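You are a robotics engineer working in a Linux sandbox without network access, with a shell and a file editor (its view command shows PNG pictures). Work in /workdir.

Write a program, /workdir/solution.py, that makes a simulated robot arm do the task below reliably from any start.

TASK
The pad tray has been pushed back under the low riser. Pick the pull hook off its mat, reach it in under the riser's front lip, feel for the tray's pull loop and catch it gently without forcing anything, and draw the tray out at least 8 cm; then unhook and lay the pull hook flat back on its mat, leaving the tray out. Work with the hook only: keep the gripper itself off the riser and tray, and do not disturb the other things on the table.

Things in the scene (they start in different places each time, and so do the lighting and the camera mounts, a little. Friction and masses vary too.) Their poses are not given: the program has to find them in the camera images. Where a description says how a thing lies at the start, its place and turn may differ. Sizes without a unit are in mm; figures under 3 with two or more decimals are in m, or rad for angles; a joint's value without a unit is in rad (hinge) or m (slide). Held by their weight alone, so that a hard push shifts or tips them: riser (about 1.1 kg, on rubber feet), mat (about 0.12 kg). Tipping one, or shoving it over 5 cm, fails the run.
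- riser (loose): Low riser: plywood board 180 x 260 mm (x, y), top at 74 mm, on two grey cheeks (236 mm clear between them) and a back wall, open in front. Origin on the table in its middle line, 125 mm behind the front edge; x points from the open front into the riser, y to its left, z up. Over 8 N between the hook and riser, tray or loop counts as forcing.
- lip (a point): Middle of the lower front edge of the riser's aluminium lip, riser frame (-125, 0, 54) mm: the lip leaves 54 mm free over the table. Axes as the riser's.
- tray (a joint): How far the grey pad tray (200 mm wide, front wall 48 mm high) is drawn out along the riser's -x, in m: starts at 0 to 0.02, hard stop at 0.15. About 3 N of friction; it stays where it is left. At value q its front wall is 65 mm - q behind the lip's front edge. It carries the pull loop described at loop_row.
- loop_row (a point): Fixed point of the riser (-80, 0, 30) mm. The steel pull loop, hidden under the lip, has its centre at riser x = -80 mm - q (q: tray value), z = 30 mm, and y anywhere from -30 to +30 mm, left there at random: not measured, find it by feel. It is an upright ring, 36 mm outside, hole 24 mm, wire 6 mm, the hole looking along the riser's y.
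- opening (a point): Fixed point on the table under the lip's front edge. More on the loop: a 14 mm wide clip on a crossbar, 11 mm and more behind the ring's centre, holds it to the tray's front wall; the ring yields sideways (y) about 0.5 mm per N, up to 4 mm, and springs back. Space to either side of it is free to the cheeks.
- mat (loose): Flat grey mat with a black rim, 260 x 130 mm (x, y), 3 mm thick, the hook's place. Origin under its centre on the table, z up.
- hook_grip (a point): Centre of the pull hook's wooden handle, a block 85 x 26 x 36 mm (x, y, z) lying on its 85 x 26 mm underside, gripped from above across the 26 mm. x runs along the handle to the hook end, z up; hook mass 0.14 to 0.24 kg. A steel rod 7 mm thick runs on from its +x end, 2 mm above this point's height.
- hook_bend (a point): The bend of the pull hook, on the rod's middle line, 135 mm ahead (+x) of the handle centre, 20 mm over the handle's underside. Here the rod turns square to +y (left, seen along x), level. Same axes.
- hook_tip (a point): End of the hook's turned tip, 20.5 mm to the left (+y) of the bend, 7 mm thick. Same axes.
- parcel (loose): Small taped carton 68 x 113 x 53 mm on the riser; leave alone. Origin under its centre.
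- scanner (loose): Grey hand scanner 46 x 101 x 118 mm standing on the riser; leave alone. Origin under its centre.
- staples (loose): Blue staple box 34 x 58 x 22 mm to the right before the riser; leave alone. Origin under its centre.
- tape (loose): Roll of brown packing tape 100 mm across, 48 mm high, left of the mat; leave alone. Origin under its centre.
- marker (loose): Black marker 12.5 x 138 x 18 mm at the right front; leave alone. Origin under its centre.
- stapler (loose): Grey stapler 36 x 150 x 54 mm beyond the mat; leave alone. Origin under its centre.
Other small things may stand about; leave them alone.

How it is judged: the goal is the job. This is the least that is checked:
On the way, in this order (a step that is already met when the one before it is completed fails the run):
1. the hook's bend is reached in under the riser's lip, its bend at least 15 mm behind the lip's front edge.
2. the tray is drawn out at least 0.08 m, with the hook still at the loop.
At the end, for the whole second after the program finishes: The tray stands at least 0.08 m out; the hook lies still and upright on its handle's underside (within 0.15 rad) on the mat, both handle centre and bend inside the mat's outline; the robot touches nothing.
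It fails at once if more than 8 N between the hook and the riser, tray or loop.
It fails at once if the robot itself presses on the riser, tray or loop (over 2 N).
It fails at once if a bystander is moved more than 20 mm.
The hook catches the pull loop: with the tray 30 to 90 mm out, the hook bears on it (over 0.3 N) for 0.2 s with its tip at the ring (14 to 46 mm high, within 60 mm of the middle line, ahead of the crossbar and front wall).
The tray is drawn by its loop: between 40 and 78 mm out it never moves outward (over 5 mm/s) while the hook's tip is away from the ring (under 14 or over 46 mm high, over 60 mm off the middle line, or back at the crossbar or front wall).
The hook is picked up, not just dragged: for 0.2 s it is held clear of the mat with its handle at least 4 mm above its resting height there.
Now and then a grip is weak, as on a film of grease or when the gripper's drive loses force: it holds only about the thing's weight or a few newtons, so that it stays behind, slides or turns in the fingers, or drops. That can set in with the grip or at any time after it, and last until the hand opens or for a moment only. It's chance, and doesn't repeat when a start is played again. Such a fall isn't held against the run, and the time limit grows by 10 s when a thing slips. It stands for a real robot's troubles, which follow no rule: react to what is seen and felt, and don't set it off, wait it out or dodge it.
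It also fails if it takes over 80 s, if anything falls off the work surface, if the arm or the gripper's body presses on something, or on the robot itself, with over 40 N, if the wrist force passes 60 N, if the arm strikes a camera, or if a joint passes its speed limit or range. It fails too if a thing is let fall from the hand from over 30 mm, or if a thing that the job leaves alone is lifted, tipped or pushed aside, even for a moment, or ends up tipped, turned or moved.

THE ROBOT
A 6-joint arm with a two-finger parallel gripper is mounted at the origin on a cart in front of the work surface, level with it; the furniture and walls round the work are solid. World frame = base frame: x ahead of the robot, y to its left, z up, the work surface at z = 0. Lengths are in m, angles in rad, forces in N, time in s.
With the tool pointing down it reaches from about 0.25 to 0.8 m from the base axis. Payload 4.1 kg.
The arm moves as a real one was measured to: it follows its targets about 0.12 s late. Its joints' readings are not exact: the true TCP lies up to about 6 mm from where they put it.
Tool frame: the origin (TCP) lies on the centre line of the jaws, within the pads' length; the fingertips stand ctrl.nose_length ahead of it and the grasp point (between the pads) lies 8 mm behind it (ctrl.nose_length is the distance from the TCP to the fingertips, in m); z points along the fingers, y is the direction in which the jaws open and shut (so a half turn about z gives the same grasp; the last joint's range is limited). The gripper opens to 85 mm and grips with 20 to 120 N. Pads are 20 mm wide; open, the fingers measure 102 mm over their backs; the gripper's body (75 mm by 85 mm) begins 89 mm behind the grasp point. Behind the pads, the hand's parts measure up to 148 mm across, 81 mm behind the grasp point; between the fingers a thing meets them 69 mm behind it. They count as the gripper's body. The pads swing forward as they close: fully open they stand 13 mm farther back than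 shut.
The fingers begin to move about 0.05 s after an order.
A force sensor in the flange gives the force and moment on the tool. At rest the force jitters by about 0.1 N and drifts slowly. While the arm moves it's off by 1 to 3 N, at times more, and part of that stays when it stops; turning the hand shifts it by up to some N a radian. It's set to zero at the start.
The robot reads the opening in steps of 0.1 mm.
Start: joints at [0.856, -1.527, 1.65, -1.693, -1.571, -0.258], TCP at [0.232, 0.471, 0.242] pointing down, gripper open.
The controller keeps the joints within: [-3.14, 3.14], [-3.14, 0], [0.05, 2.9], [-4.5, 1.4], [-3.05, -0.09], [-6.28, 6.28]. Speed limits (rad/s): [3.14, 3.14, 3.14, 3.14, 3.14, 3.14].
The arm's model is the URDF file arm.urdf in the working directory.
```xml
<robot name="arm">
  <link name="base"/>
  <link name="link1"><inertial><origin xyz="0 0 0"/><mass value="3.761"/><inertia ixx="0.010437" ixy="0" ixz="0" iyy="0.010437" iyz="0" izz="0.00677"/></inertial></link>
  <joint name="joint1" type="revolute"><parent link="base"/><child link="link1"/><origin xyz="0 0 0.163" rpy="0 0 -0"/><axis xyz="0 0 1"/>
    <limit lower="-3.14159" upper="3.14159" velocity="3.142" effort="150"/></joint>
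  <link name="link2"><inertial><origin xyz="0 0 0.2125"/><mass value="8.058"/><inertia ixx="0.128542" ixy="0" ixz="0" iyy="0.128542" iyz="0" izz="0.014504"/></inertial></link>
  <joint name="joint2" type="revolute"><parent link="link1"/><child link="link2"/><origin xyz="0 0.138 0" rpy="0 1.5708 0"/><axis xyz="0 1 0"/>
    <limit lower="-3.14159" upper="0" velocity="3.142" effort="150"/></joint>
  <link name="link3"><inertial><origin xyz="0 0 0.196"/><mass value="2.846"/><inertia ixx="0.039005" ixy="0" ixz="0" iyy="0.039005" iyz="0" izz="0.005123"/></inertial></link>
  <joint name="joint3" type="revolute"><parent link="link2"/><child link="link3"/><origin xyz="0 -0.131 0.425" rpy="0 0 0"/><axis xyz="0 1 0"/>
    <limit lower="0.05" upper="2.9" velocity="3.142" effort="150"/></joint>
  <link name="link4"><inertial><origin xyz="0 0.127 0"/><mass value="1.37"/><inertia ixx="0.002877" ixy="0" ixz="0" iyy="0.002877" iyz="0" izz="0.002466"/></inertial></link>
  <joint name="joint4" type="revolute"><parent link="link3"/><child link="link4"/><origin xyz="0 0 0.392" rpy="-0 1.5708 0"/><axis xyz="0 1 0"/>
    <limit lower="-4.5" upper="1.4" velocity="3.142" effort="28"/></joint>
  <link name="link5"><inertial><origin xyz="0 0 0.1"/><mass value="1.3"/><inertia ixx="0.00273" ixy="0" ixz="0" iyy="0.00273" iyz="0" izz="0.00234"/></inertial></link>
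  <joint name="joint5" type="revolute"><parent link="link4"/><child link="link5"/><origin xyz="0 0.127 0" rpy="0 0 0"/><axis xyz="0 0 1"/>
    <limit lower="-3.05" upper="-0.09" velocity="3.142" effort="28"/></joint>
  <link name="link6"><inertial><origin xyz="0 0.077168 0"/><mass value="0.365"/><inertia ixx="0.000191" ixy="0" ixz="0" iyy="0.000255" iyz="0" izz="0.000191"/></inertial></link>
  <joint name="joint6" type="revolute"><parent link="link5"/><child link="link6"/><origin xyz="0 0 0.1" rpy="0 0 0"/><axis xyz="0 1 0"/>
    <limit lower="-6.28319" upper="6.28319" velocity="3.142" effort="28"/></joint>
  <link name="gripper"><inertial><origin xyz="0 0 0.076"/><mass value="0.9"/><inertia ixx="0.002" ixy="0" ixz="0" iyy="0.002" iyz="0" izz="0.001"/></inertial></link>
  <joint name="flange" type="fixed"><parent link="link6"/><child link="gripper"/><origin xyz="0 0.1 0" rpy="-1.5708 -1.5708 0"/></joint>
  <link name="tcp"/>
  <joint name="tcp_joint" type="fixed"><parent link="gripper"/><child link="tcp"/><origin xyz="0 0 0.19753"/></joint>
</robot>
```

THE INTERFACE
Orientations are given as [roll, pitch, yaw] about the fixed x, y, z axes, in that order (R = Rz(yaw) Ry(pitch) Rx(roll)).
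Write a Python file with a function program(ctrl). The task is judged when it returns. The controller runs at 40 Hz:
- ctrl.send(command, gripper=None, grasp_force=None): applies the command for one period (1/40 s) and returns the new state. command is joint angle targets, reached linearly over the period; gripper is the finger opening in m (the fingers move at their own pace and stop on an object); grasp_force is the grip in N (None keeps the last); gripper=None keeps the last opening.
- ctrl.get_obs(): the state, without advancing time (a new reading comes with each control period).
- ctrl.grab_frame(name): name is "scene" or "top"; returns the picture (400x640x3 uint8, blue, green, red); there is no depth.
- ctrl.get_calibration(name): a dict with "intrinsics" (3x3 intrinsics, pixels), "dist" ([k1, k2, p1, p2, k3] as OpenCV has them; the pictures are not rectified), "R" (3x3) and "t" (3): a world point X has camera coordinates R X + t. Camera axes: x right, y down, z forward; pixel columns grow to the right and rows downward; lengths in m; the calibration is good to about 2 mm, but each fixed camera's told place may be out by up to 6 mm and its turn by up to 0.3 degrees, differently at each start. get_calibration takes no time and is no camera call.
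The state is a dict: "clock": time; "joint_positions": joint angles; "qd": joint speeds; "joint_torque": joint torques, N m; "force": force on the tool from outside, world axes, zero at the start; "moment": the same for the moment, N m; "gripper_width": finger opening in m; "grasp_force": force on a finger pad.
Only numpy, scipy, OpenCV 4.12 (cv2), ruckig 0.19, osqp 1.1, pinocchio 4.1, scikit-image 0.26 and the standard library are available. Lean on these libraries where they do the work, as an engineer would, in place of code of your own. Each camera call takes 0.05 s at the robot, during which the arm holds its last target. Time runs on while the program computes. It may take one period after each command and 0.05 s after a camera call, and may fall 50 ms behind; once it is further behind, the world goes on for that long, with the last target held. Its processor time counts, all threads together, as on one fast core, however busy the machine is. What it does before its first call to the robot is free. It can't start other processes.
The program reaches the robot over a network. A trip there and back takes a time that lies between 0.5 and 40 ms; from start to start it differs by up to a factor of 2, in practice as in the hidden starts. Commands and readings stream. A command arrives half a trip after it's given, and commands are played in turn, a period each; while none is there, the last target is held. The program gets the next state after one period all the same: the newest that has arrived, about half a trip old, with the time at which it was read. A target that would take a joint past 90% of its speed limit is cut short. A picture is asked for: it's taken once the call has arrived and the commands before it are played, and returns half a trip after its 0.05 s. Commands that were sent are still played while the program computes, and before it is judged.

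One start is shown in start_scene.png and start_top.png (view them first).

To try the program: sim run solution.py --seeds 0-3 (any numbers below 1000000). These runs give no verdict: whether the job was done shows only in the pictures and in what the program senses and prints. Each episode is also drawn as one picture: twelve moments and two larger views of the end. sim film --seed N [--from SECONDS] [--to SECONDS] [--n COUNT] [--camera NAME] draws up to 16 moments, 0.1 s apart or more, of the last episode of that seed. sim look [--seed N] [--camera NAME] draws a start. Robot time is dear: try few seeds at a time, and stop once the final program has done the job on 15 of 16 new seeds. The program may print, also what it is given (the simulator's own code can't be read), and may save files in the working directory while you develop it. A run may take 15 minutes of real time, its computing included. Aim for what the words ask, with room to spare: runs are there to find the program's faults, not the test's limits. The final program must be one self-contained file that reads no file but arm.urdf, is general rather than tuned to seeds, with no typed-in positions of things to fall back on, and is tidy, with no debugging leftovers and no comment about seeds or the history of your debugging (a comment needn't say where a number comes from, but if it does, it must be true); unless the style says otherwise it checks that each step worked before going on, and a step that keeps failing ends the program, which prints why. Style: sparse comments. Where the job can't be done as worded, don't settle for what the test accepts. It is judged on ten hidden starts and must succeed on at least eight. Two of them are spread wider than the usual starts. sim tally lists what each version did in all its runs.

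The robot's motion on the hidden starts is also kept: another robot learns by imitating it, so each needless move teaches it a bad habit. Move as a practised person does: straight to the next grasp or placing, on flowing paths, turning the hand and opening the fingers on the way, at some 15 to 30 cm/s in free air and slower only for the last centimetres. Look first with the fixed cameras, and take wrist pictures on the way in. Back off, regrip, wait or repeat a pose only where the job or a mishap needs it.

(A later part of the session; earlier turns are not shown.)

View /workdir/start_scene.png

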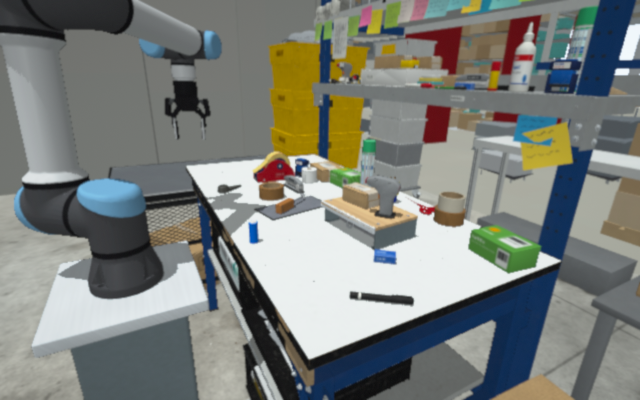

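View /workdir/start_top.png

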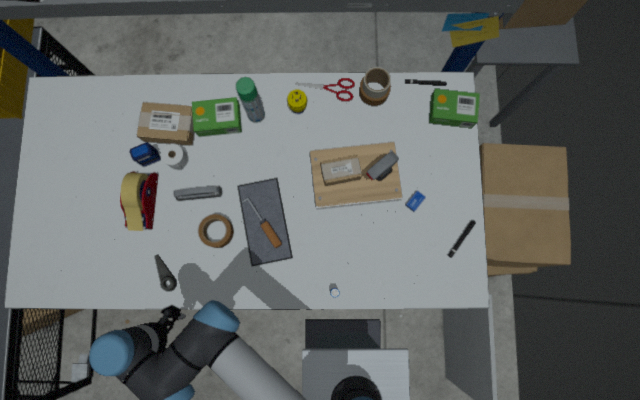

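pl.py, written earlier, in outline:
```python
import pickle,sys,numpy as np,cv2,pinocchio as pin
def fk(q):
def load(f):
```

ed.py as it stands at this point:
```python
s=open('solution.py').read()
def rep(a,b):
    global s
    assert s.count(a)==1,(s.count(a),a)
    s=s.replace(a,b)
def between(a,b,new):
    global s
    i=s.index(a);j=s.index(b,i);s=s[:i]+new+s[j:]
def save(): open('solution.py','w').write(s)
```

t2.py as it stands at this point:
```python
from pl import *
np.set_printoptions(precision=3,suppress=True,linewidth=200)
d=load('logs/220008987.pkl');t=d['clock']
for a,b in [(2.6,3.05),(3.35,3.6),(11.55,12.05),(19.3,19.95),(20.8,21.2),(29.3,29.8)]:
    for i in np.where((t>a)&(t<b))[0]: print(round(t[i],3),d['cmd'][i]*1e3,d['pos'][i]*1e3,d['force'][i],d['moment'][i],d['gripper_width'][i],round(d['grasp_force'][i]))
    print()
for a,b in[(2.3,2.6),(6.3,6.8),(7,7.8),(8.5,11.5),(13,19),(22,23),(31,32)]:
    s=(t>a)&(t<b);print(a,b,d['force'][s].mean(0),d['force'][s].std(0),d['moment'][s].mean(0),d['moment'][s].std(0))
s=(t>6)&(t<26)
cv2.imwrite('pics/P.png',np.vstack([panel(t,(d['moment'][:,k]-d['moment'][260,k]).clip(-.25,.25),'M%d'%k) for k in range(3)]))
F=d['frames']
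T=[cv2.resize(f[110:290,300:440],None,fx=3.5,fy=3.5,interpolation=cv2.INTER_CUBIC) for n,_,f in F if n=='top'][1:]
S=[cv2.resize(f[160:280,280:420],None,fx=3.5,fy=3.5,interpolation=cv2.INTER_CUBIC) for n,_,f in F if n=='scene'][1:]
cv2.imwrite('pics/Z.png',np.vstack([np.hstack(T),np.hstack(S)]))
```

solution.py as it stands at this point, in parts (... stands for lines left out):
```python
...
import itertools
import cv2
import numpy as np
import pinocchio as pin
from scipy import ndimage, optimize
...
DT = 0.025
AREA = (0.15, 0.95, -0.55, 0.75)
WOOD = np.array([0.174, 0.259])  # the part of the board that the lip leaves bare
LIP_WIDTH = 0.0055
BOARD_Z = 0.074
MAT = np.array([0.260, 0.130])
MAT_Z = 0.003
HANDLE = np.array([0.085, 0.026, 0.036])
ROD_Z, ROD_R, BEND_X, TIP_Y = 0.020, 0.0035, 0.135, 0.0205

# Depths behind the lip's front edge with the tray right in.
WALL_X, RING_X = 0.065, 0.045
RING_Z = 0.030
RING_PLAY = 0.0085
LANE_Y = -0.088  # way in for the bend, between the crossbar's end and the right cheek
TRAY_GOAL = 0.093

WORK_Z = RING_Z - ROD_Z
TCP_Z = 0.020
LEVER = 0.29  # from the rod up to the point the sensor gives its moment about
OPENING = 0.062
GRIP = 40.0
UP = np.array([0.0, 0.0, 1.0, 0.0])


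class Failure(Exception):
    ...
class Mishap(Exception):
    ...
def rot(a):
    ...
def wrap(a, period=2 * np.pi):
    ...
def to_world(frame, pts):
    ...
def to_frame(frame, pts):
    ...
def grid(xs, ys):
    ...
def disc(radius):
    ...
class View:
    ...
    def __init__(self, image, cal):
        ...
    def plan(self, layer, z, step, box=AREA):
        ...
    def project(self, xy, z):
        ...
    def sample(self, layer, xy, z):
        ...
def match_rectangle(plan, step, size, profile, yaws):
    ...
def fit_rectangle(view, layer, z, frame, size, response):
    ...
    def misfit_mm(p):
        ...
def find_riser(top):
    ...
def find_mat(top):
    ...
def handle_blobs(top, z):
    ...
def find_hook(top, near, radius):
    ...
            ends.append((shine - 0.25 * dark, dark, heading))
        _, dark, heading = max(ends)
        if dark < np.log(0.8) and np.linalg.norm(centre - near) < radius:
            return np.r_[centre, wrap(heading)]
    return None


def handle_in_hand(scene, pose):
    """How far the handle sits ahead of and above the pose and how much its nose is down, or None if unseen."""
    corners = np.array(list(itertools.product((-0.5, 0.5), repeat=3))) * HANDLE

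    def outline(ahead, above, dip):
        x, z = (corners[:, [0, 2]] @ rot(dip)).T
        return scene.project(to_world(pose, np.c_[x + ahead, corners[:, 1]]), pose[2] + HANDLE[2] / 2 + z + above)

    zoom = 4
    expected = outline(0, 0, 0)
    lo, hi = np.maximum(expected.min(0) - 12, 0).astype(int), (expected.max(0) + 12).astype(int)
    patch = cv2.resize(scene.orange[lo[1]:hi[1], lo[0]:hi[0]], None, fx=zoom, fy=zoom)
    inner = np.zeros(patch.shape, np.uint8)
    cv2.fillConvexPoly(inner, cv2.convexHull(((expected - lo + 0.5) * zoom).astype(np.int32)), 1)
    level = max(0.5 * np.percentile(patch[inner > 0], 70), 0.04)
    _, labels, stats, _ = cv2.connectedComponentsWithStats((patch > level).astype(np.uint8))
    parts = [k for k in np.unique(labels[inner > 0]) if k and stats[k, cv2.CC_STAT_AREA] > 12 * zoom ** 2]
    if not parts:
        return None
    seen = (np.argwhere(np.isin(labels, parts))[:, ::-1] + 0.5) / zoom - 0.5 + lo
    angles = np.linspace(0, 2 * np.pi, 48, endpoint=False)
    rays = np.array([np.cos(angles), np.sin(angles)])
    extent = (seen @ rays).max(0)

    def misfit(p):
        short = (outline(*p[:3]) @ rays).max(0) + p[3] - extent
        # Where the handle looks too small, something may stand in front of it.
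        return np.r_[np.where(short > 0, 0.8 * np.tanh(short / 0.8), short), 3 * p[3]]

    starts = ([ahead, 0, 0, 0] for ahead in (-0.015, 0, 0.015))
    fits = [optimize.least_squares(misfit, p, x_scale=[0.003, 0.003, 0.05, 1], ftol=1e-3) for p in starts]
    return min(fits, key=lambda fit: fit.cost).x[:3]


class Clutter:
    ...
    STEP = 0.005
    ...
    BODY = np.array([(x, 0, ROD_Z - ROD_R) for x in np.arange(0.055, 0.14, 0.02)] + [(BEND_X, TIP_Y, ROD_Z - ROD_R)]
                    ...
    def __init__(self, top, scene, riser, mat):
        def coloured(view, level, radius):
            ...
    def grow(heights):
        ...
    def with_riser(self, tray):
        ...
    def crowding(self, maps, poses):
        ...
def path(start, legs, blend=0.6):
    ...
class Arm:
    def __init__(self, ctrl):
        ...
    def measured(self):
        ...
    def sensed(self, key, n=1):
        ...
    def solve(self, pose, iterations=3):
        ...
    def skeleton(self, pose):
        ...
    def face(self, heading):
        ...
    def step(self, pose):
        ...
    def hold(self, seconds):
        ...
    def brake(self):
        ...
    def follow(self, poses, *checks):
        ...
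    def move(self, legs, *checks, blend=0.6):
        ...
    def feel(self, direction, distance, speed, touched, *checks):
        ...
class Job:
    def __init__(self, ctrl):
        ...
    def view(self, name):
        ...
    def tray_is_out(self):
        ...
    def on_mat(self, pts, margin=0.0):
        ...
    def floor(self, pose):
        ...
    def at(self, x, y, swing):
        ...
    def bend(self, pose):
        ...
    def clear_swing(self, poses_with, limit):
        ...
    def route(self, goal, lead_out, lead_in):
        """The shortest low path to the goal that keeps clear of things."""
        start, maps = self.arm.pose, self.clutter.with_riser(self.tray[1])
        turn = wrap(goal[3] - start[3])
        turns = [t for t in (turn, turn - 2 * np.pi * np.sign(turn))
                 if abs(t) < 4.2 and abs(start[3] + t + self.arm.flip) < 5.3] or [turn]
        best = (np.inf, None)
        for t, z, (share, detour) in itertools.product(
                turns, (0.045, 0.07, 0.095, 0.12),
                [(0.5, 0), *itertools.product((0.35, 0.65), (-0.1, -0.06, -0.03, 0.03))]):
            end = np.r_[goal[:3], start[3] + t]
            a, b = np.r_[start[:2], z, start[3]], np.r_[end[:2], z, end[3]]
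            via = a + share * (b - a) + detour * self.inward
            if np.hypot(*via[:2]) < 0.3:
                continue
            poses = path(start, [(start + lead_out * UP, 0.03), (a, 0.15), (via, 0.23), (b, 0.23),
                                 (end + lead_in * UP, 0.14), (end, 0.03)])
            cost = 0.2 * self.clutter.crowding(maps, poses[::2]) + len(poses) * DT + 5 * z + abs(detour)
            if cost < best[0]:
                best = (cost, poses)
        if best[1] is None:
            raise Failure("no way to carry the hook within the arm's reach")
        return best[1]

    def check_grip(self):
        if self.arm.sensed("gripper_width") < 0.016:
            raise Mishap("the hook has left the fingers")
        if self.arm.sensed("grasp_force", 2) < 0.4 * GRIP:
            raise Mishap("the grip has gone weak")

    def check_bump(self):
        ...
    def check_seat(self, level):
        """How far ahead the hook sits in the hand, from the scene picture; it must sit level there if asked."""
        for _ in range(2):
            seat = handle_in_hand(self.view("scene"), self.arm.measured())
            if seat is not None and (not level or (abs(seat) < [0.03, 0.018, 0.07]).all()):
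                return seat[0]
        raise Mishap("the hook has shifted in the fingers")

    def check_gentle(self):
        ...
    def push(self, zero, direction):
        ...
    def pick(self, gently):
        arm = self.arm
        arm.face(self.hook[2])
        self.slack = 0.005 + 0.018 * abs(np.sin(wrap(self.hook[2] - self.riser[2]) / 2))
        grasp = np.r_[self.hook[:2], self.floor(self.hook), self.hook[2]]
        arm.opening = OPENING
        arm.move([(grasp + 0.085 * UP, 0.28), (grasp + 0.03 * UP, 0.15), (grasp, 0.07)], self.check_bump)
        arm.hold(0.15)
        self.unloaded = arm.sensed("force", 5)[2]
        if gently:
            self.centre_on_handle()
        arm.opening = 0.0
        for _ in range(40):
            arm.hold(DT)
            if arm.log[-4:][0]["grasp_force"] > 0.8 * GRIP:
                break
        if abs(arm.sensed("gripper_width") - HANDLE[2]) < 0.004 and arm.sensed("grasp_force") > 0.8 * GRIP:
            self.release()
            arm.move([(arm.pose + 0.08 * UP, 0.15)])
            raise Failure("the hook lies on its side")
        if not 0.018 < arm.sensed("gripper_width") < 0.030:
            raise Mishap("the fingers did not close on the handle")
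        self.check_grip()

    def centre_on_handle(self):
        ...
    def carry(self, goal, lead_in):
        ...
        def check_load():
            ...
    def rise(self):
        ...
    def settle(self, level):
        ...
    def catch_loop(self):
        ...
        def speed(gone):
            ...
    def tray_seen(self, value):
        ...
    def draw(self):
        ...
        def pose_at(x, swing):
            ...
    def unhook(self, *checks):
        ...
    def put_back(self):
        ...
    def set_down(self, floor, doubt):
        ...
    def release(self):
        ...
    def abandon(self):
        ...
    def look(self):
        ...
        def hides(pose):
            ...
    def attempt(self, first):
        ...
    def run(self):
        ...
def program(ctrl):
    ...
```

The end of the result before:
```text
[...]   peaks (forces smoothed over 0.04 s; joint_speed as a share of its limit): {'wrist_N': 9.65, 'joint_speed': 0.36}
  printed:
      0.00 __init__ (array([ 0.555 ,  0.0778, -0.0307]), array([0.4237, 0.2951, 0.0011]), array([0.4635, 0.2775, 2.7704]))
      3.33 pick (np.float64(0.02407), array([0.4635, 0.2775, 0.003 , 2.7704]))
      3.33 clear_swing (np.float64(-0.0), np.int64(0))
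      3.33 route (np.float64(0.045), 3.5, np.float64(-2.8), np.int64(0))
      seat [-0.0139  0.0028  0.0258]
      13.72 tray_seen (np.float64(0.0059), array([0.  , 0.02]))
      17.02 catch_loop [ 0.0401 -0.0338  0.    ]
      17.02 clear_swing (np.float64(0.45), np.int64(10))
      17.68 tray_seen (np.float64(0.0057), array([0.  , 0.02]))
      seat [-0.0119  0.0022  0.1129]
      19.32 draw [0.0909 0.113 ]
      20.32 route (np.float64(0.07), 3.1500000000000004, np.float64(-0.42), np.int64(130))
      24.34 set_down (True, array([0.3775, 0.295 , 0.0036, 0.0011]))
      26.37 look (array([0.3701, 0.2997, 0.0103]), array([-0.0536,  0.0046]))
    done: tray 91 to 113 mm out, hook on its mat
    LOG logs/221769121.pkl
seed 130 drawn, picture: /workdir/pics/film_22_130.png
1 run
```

```bash
cd /workdir; python3 pl.py logs/221655788.pkl 22 36; cat > t6.py <<'E'
import pickle,glob,numpy as np,cv2,pinocchio as pin,sys
from pl import M,D,I
import solution as S
np.set_printoptions(precision=3,suppress=True,linewidth=220)
def samples(files):
    out=[]
    for f in files:
        d=pickle.load(open(f,'rb'))
        for n,i,im in d['frames'][:-2]:
            if n=='scene' and i>0:
                pin.framesForwardKinematics(M,D,d['rows'][i-1][1]['joint_positions']);T=D.oMf[I]
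                p=np.r_[T.translation-[0,0,.02],S.wrap(np.arctan2(T.rotation[1,0],T.rotation[0,0]),np.pi)]
                if p[1]>-.3: out.append((S.View(im,d['cal'][n]),p,im,f[5:-4]))
    return out
if __name__=='__main__':
    X=samples(sorted(glob.glob('logs/*')))
    src=open('solution.py').read()
    R=[]
    for inset,asym,pr in [(0,0,0),(.003,0,0),(.003,1,0),(.005,1,0),(.003,1,3),(.004,2,1)]:
        t=src.replace("repeat=3))) * HANDLE","repeat=3))) * (HANDLE-2*%f)"%inset).replace("3 * p[3]]","%f*(p[3]-%f)]"%(pr,inset/.0028))
        if not asym: t=t.replace("0.8 * np.tanh(short / 0.8)","short")
        if asym==2: t=t.replace("0.8 * np.tanh(short / 0.8)","1.5*np.tanh(short/1.5)")
        G={};exec(t,G);R.append([G['handle_in_hand'](v,p) for v,p,_,_ in X])
    for k,x in enumerate(X): print(x[3],*[(r[k]*[1e3,1e3,1e3]).round().astype(int) for r in R])
    O=[]
    for v,p,im,_ in X:
        c=v.project(p[None,:2],p[2]+.018)[0].astype(int);O.append(cv2.resize(im[c[1]-18:c[1]+18,c[0]-28:c[0]+28],None,fx=6,fy=6,interpolation=cv2.INTER_CUBIC))
    O+=[O[0]*0]*(-len(O)%6);cv2.imwrite('pics/Z.png',np.vstack([np.hstack(O[i:i+6]) for i in range(0,len(O),6)]))
E
python3 t6.py
```

View /workdir/pics/P.png

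View /workdir/pics/Z.png

```text
220008987 [ -1   4 -28] [ -1   4 -25] [  0   4 -24] [  0   4 -23] [  0   3 -19] [  0   4 -25]
220008987 [ -1   3 -30] [ -1   3 -26] [ -1   3 -24] [ -1   3 -21] [ -1   3 -16] [ -1   3 -22]
220008987 [ -1   4 -36] [ -1   4 -36] [ -1   4 -32] [ -1   3 -31] [ -1   3 -23] [ -1   4 -35]
221369142 [ 8 -4 -9] [ 7 -4 -1] [ 7 -4 -1] [ 7 -4  5] [ 7 -4  3] [ 7 -4  3]
221369142 [ 9 -5  3] [ 9 -5  4] [ 9 -5  5] [ 9 -5  3] [ 9 -5  8] [ 9 -5  3]
221518526 [ 0 -1 -5] [ 0 -1  0] [ 0 -1  0] [ 0 -1  8] [ 0 -1 12] [ 0 -1  7]
221518526 [ 1  0 -1] [1 0 0] [1 0 0] [ 1 -1  7] [ 1 -1  5] [ 1 -1  3]
221655788 [  2   4 -15] [  2   4 -13] [  2   4 -12] [ 2  4 -9] [ 2  4 -6] [  2   4 -11]
221655788 [  2   4 -15] [  2   4 -12] [  2   4 -12] [ 2  4 -9] [ 2  4 -6] [  2   4 -11]
221655788 [  6   3 -17] [  6   3 -13] [  6   3 -11] [ 6  3 -8] [ 6  3 -7] [  6   3 -11]
221655788 [  6   3 -17] [  6   3 -13] [  6   3 -12] [ 6  3 -8] [ 6  3 -7] [  6   3 -11]
221655788 [ 5 -3 86] [ 5 -3 87] [ 5 -3 88] [ 5 -3 91] [ 5 -3 91] [ 5 -3 90]
221655788 [  5   3 -18] [  5   3 -15] [  5   3 -14] [  5   3 -11] [  5   3 -10] [  5   3 -13]
221655788 [  5   4 -15] [  5   4 -11] [  5   4 -10] [ 5  4 -7] [ 5  4 -6] [ 5  4 -8]
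221749054 [ -7   3 -20] [ -7   3 -22] [ -7   3 -17] [ -7   3 -19] [-6  2 -5] [ -7   3 -20]
221749054 [ -7   3 -39] [ -7   3 -40] [ -7   3 -37] [ -7   3 -36] [ -7   3 -26] [ -7   3 -37]
221769121 [-14   3   9] [-14   3  11] [-15   3  13] [-15   3  16] [-14   3  18] [-15   3  13]
221769121 [-18   6  -9] [-18   6  -5] [-18   6 -16] [-18   6 -17] [-15   4  76] [-18   6  -8]
```

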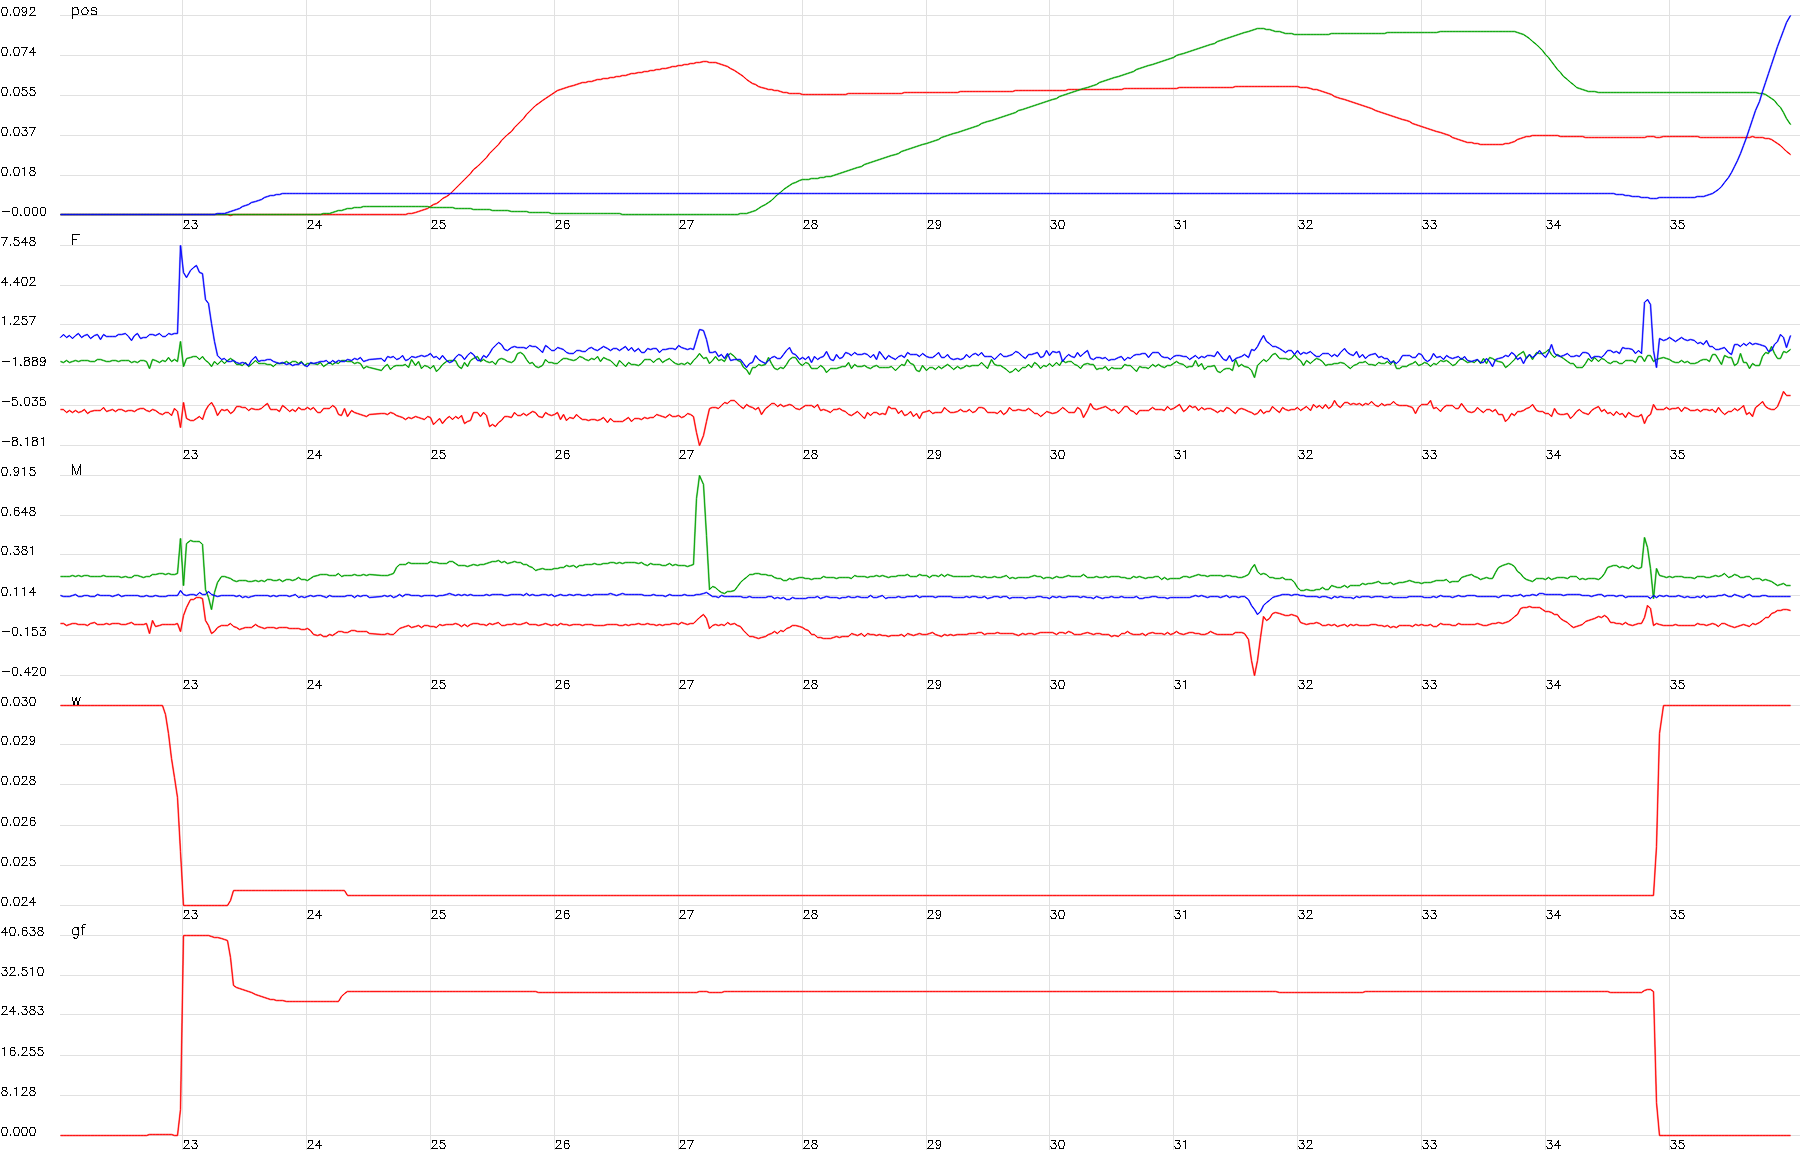

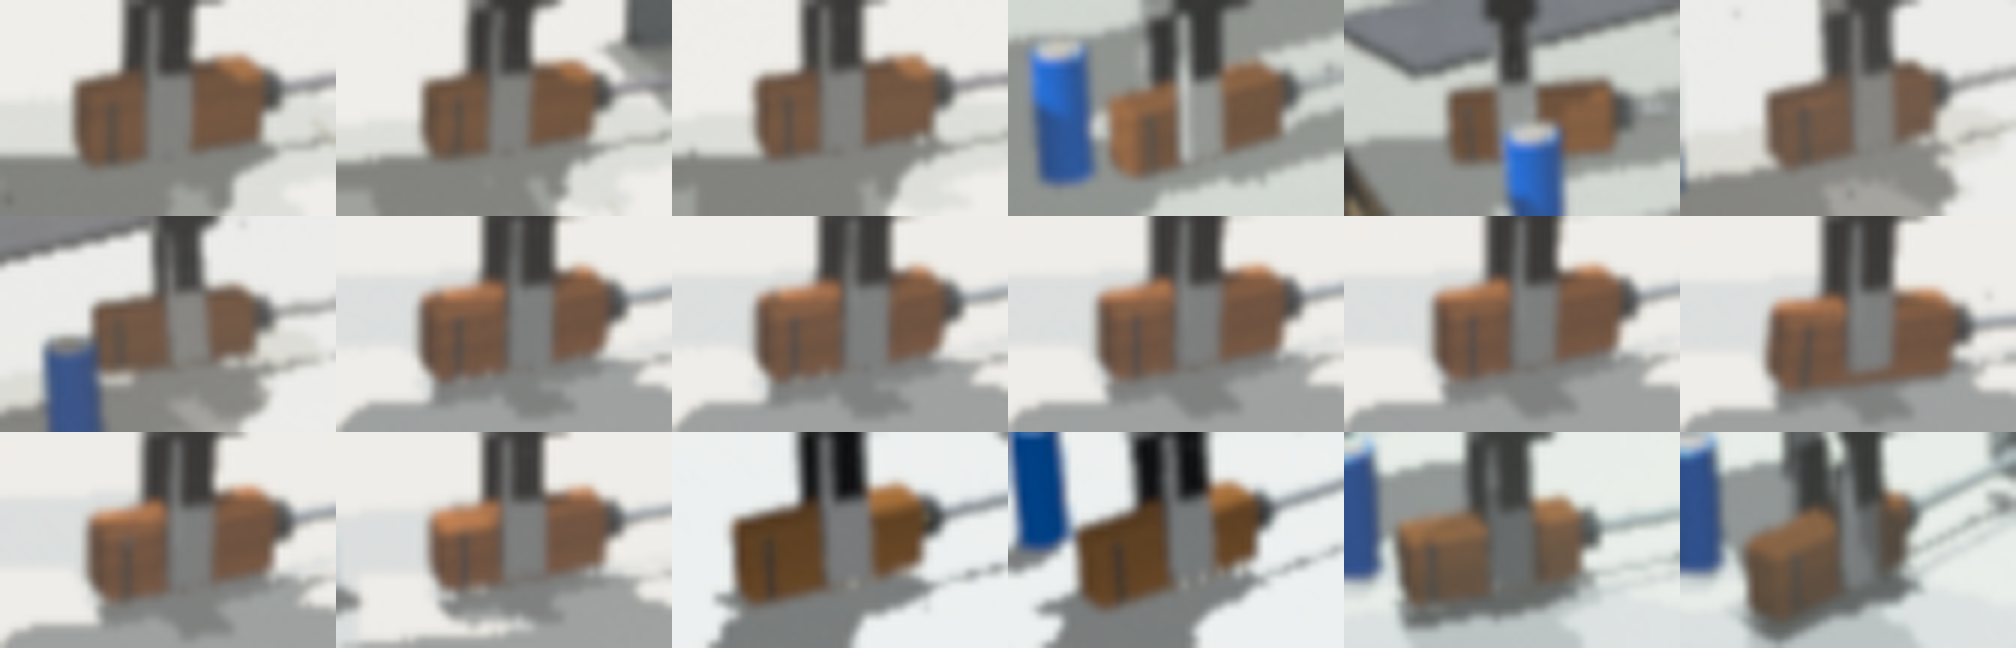

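```bash
cd /workdir; python3 - <<'E'
from ed import *
rep("repeat=3))) * HANDLE\n","repeat=3))) * (HANDLE - 0.008)\n    rounding = 1.4  # pixels round the shrunken box\n")
rep("(outline(*p[:3]) @ rays).max(0) + p[3] - extent","(outline(*p[:3]) @ rays).max(0) + rounding + p[3] - extent")
rep("0.8 * np.tanh(short / 0.8), short), 3 * p[3]]","1.5 * np.tanh(short / 1.5), short), p[3]]")
rep("expected.min(0) - 12","expected.min(0) - 14");rep("expected.max(0) + 12","expected.max(0) + 14")
rep("(abs(seat) < [0.03, 0.018, 0.07]).all()","(abs(seat - [0, 0, -0.012]) < [0.035, 0.018, 0.052]).all()")
rep('"grasp_force", 2) < 0.4 * GRIP','"grasp_force", 3) < 0.78 * GRIP')
rep('["grasp_force"] > 0.8 * GRIP','["grasp_force"] > 0.9 * GRIP')
rep("TCP_Z = 0.020","TCP_Z = 0.022");rep("TRAY_GOAL = 0.093","TRAY_GOAL = 0.095")
between("        for t, z, (share","            if cost < best",'''        for t, z, back, (share, detour) in itertools.product(
                turns, (0.045, 0.07, 0.095, 0.12), (0, 0.03) if self.tray_is_out() else (0,),
                [(0.5, 0), *itertools.product((0.35, 0.65), (-0.1, -0.06, -0.03, 0.03))]):
            end = np.r_[goal[:3], start[3] + t]
            a, b = np.r_[start[:2], z, start[3]] - back * self.inward, np.r_[end[:2], z, end[3]]
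            via = a + share * (b - a) + detour * self.inward
            if np.hypot(*via[:2]) < 0.28:
                continue
            poses = path(start, [(start + lead_out * UP, 0.03), (a, 0.15), (via, 0.23), (b, 0.23),
                                 (end + lead_in * UP, 0.14), (end, 0.03)])
            away = np.linalg.norm(poses[:, :2] - start[:2], axis=1) > 0.004
            cost = 0.1 * self.clutter.crowding(maps, poses[away]) + len(poses) * DT + 5 * z + abs(detour) + back
''')
save()
E
cat > peaks.py <<'E'
from pl import *
import glob
np.set_printoptions(precision=2,suppress=True,linewidth=220)
for f in sys.argv[1:]:
    d=load(f);t=d['clock'];z=d['pos'][:,2];M=d['moment']
    s=(abs(d['cmd'][:,2]-d['cmd'][:,2][np.argmax(d['cmd'][:,0]*(d['gripper_width']<.03)*(d['cmd'][:,1]<.2))])<1e-5)&(d['gripper_width']<.03)&(d['cmd'][:,1]<.25)
    m=M[s]-np.median(M[s],0);F=np.hypot(m[:,0],m[:,1])/.28
    from scipy.signal import find_peaks
    p,_=find_peaks(F,height=.7,distance=40)
    print(f,'under-riser peaks',[(float(t[s][i].round(1)),float(F[i].round(1))) for i in p])
E
python3 peaks.py logs/2215* logs/2216* logs/2217*; sim film --seed 130 --from 17 --to 21.5 --n 8 --camera scene
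```

```text
logs/221518526.pkl under-riser peaks [(14.8, 2.7), (19.5, 3.6), (20.6, 3.6)]
logs/221655788.pkl under-riser peaks [(27.2, 2.4), (31.6, 1.2), (45.5, 3.3), (51.7, 3.7), (52.8, 3.4)]
logs/221749054.pkl under-riser peaks [(10.1, 3.1), (14.4, 1.3), (16.2, 3.6)]
logs/221769121.pkl under-riser peaks [(13.7, 3.0), (17.7, 3.6), (18.9, 4.6)]
picture: /workdir/pics/part_0_130.png
```

View /workdir/pics/part_0_130.png

```bash
cd /workdir; cat solution.py log.py > dev.py; sim run dev.py --seeds 200-205 | sed 's/np.float64//g;s/np.int64//g;s/array//g' | tee out.txt; python3 peaks.py $(grep -o 'logs/.*pkl' out.txt)
```

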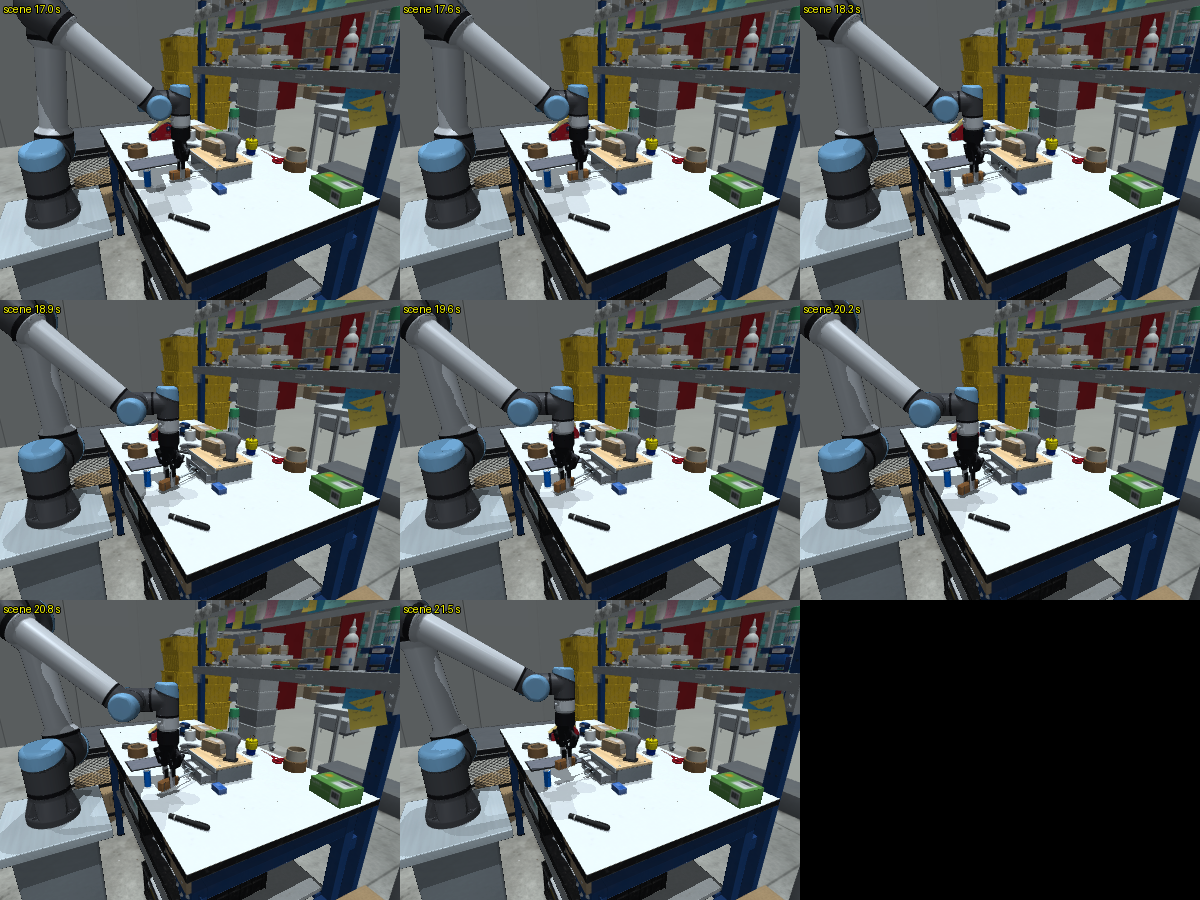

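```text
seed 200: ran (29.16 s, 0.07 s of it while the program computed)
  peaks (forces smoothed over 0.04 s; joint_speed as a share of its limit): {'wrist_N': 11.7, 'joint_speed': 0.39}
  printed:
      0.00 __init__ (([ 0.578 ,  0.0313, -0.0968]), ([ 0.417 ,  0.453 , -0.0765]), ([ 0.3812,  0.473 , -0.3795]))
      3.22 pick ((0.023925000000000002), ([ 0.3812,  0.473 ,  0.003 , -0.3795]))
      3.22 clear_swing ((-0.0), (0))
      3.22 route ((0.045), 3.725, (0.28), (13))
      seat [-0.0002  0.0038 -0.0085]
      12.47 tray_seen ((-0.0013), ([0.    , 0.0063]))
      18.43 catch_loop [0.0473 0.0193 0.    ]
      18.43 clear_swing ((-0.3), (0))
      19.07 tray_seen ((-0.0015), ([0.   , 0.006]))
      seat [ 0.0005  0.0025 -0.027 ]
      20.75 draw [0.0943 0.101 ]
      21.58 route ((0.07), 3.325, (0.32), (400))
      25.66 set_down (True, ([ 0.3709,  0.4565,  0.0042, -0.0765]))
      27.68 look (([ 0.3688,  0.4515, -0.0676]), ([-0.048 , -0.0051]))
    done: tray 94 to 101 mm out, hook on its mat
    LOG logs/221874443.pkl
seed 201: ran (25.7 s, 0.07 s of it while the program computed)
  peaks (forces smoothed over 0.04 s; joint_speed as a share of its limit): {'wrist_N': 11.36, 'joint_speed': 0.28}
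  printed:
      0.00 __init__ (([ 0.6437, -0.0973,  0.0285]), ([0.433 , 0.2443, 0.0232]), ([ 0.3825,  0.2537, -0.4268]))
      3.27 pick ((0.02407), ([ 0.3825,  0.2537,  0.003 , -0.4268]))
      3.27 clear_swing ((-0.0), (0))
      3.27 route ((0.045), 3.475, (0.46), (0))
      seat [0.0016 0.0013 0.0199]
      11.76 tray_seen ((0.0034), ([0.    , 0.0125]))
      14.53 catch_loop [ 0.0426 -0.0444  0.    ]
      14.53 clear_swing ((-0.0), (0))
      15.18 tray_seen ((0.0031), ([0.    , 0.0121]))
      seat [0.0018 0.0016 0.0104]
      16.86 draw [0.0948 0.1071]
      17.77 route ((0.07), 3.5250000000000004, (-0.01), (40))
      22.18 set_down (True, ([0.3867, 0.2432, 0.0036, 0.0232]))
      24.20 look (([0.3878, 0.2462, 0.015 ]), ([-0.0452,  0.0029]))
    done: tray 95 to 107 mm out, hook on its mat
    LOG logs/221874542.pkl
seed 202: ran (25.88 s, 0.07 s of it while the program computed)
  peaks (forces smoothed over 0.04 s; joint_speed as a share of its limit): {'wrist_N': 11.74, 'joint_speed': 0.28}
  printed:
      0.00 __init__ (([0.5375, 0.071 , 0.0565]), ([0.4432, 0.2726, 0.2046]), ([ 0.395 ,  0.2396, -0.0634]))
      3.27 pick ((0.02407), ([ 0.395 ,  0.2396,  0.003 , -0.0634]))
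      3.27 clear_swing ((-0.0), (0))
      3.27 route ((0.12), 3.8000000000000003, (0.12), (0))
      seat [-0.0059 -0.0053 -0.0096]
      10.43 tray_seen ((0.0112), ([0.0051, 0.0173]))
      14.56 catch_loop [ 0.0348 -0.0172  0.    ]
      14.56 clear_swing ((0.45), (21))
      15.21 tray_seen ((0.011), ([0.0049, 0.0171]))
      seat [-0.0086 -0.0037  0.0136]
      16.81 draw [0.095  0.1072]
      17.80 route ((0.12), 3.725, (-0.3), (400))
      22.38 set_down (True, ([0.3979, 0.2632, 0.0037, 0.2046]))
      24.40 look (([0.3979, 0.2618, 0.2143]), ([-0.0465, -0.0013]))
    done: tray 95 to 107 mm out, hook on its mat
    LOG logs/221874627.pkl
seed 203: ran (30.78 s, 0.07 s of it while the program computed)
  peaks (forces smoothed over 0.04 s; joint_speed as a share of its limit): {'wrist_N': 9.72, 'joint_speed': 0.3}
  printed:
      0.00 __init__ (([ 0.5372, -0.1005, -0.0804]), ([ 0.4309,  0.3855, -0.033 ]), ([ 0.4361,  0.3779, -3.0806]))
      3.09 pick ((0.02407), ([ 0.4361,  0.3779,  0.003 , -3.0806]))
      3.09 clear_swing ((-0.0), (0))
      3.09 route ((0.045), 3.9250000000000003, (-3.28), (0))
      seat [0.0001 0.0015 0.021 ]
      13.93 tray_seen ((0.0059), ([0.  , 0.02]))
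      19.03 catch_loop [0.0401 0.0023 0.    ]
      19.03 clear_swing ((-0.0), (0))
      19.66 tray_seen ((0.0052), ([0.  , 0.02]))
      seat [-0.0001  0.0014  0.0202]
      21.33 draw [0.095 0.115]
      22.25 route ((0.095), 4.2, (0.05), (400))
      27.27 set_down (True, ([ 0.3847,  0.387 ,  0.0038, -6.3162]))
      29.30 look (([ 0.3754,  0.394 , -0.0274]), ([-0.0557,  0.0066]))
    done: tray 95 to 115 mm out, hook on its mat
    LOG logs/221900372.pkl
seed 204: ran (27.25 s, 0.07 s of it while the program computed)
  peaks (forces smoothed over 0.04 s; joint_speed as a share of its limit): {'wrist_N': 9.76, 'joint_speed': 0.52}
  printed:
      0.00 __init__ (([ 0.5913, -0.0666, -0.0887]), ([ 0.5038,  0.2728, -0.1389]), ([ 0.4907,  0.2794, -0.6072]))
      3.39 pick ((0.02407), ([ 0.4907,  0.2794,  0.003 , -0.6072]))
      3.39 clear_swing ((-0.0), (0))
      3.39 route ((0.045), 3.35, (0.52), (0))
      seat [-0.0029 -0.0017 -0.0031]
      12.56 tray_seen ((-0.0008), ([0.    , 0.0088]))
      16.28 catch_loop [ 0.0468 -0.0252  0.    ]
      16.28 clear_swing ((-0.0), (0))
      16.96 tray_seen ((-0.0005), ([0.    , 0.0088]))
      seat [-0.0029 -0.0016  0.0111]
      18.63 draw [0.095  0.1038]
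      19.54 route ((0.07), 3.35, (-0.05), (400))
      23.74 set_down (True, ([ 0.458 ,  0.2792,  0.0037, -0.1389]))
      25.77 look (([ 0.4568,  0.2758, -0.1335]), ([-0.047 , -0.0035]))
    done: tray 95 to 104 mm out, hook on its mat
    LOG logs/221934204.pkl
seed 205: ran (26.34 s, 0.06 s of it while the program computed)
  peaks (forces smoothed over 0.04 s; joint_speed as a share of its limit): {'wrist_N': 7.56, 'joint_speed': 0.22}
  printed:
      0.00 __init__ (([ 0.6576, -0.025 , -0.089 ]), ([ 0.5714,  0.2415, -0.2426]), ([ 0.5007,  0.2654, -0.3551]))
      3.42 pick ((0.02407), ([ 0.5007,  0.2654,  0.003 , -0.3551]))
      3.42 clear_swing ((-0.0), (0))
      3.42 route ((0.045), 3.075, (0.27), (0))
      seat [-0.0021  0.0068  0.0073]
      10.32 tray_seen ((0.009), ([0.0016, 0.0164]))
      15.92 catch_loop [0.037  0.0122 0.    ]
      15.92 clear_swing ((-0.0), (0))
      16.54 tray_seen ((0.0084), ([0.001 , 0.0157]))
      seat [-0.0022  0.0057  0.0047]
      18.22 draw [0.095  0.1098]
      19.11 route ((0.07), 2.9000000000000004, (-0.15), (400))
      22.83 set_down (True, ([ 0.5265,  0.2526,  0.0038, -0.2426]))
      24.86 look (([ 0.5266,  0.2526, -0.233 ]), ([-0.0462,  0.    ]))
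    done: tray 95 to 110 mm out, hook on its mat
    LOG logs/221959650.pkl
seed 200 drawn, picture: /workdir/pics/film_28_200.png
seed 201 drawn, picture: /workdir/pics/film_28_201.png
seed 202 drawn, picture: /workdir/pics/film_28_202.png
seed 203 drawn, picture: /workdir/pics/film_28_203.png
seed 204 drawn, picture: /workdir/pics/film_28_204.png
seed 205 drawn, picture: /workdir/pics/film_28_205.png
6 run
logs/221874443.pkl under-riser peaks [(12.5, 2.7), (18.2, 1.0), (19.5, 3.7), (20.6, 3.3)]
logs/221874542.pkl under-riser peaks [(11.8, 2.9), (14.4, 1.3), (15.5, 3.6), (17.0, 3.2)]
logs/221874627.pkl under-riser peaks [(10.4, 3.1), (15.2, 3.6), (16.4, 4.2)]
logs/221900372.pkl under-riser peaks [(14.0, 2.7), (19.7, 3.7), (20.8, 3.6)]
logs/221934204.pkl under-riser peaks [(12.6, 2.8), (16.1, 1.4), (17.4, 3.7), (18.8, 3.3)]
logs/221959650.pkl under-riser peaks [(10.3, 2.9), (16.6, 3.7), (17.7, 3.6)]
```

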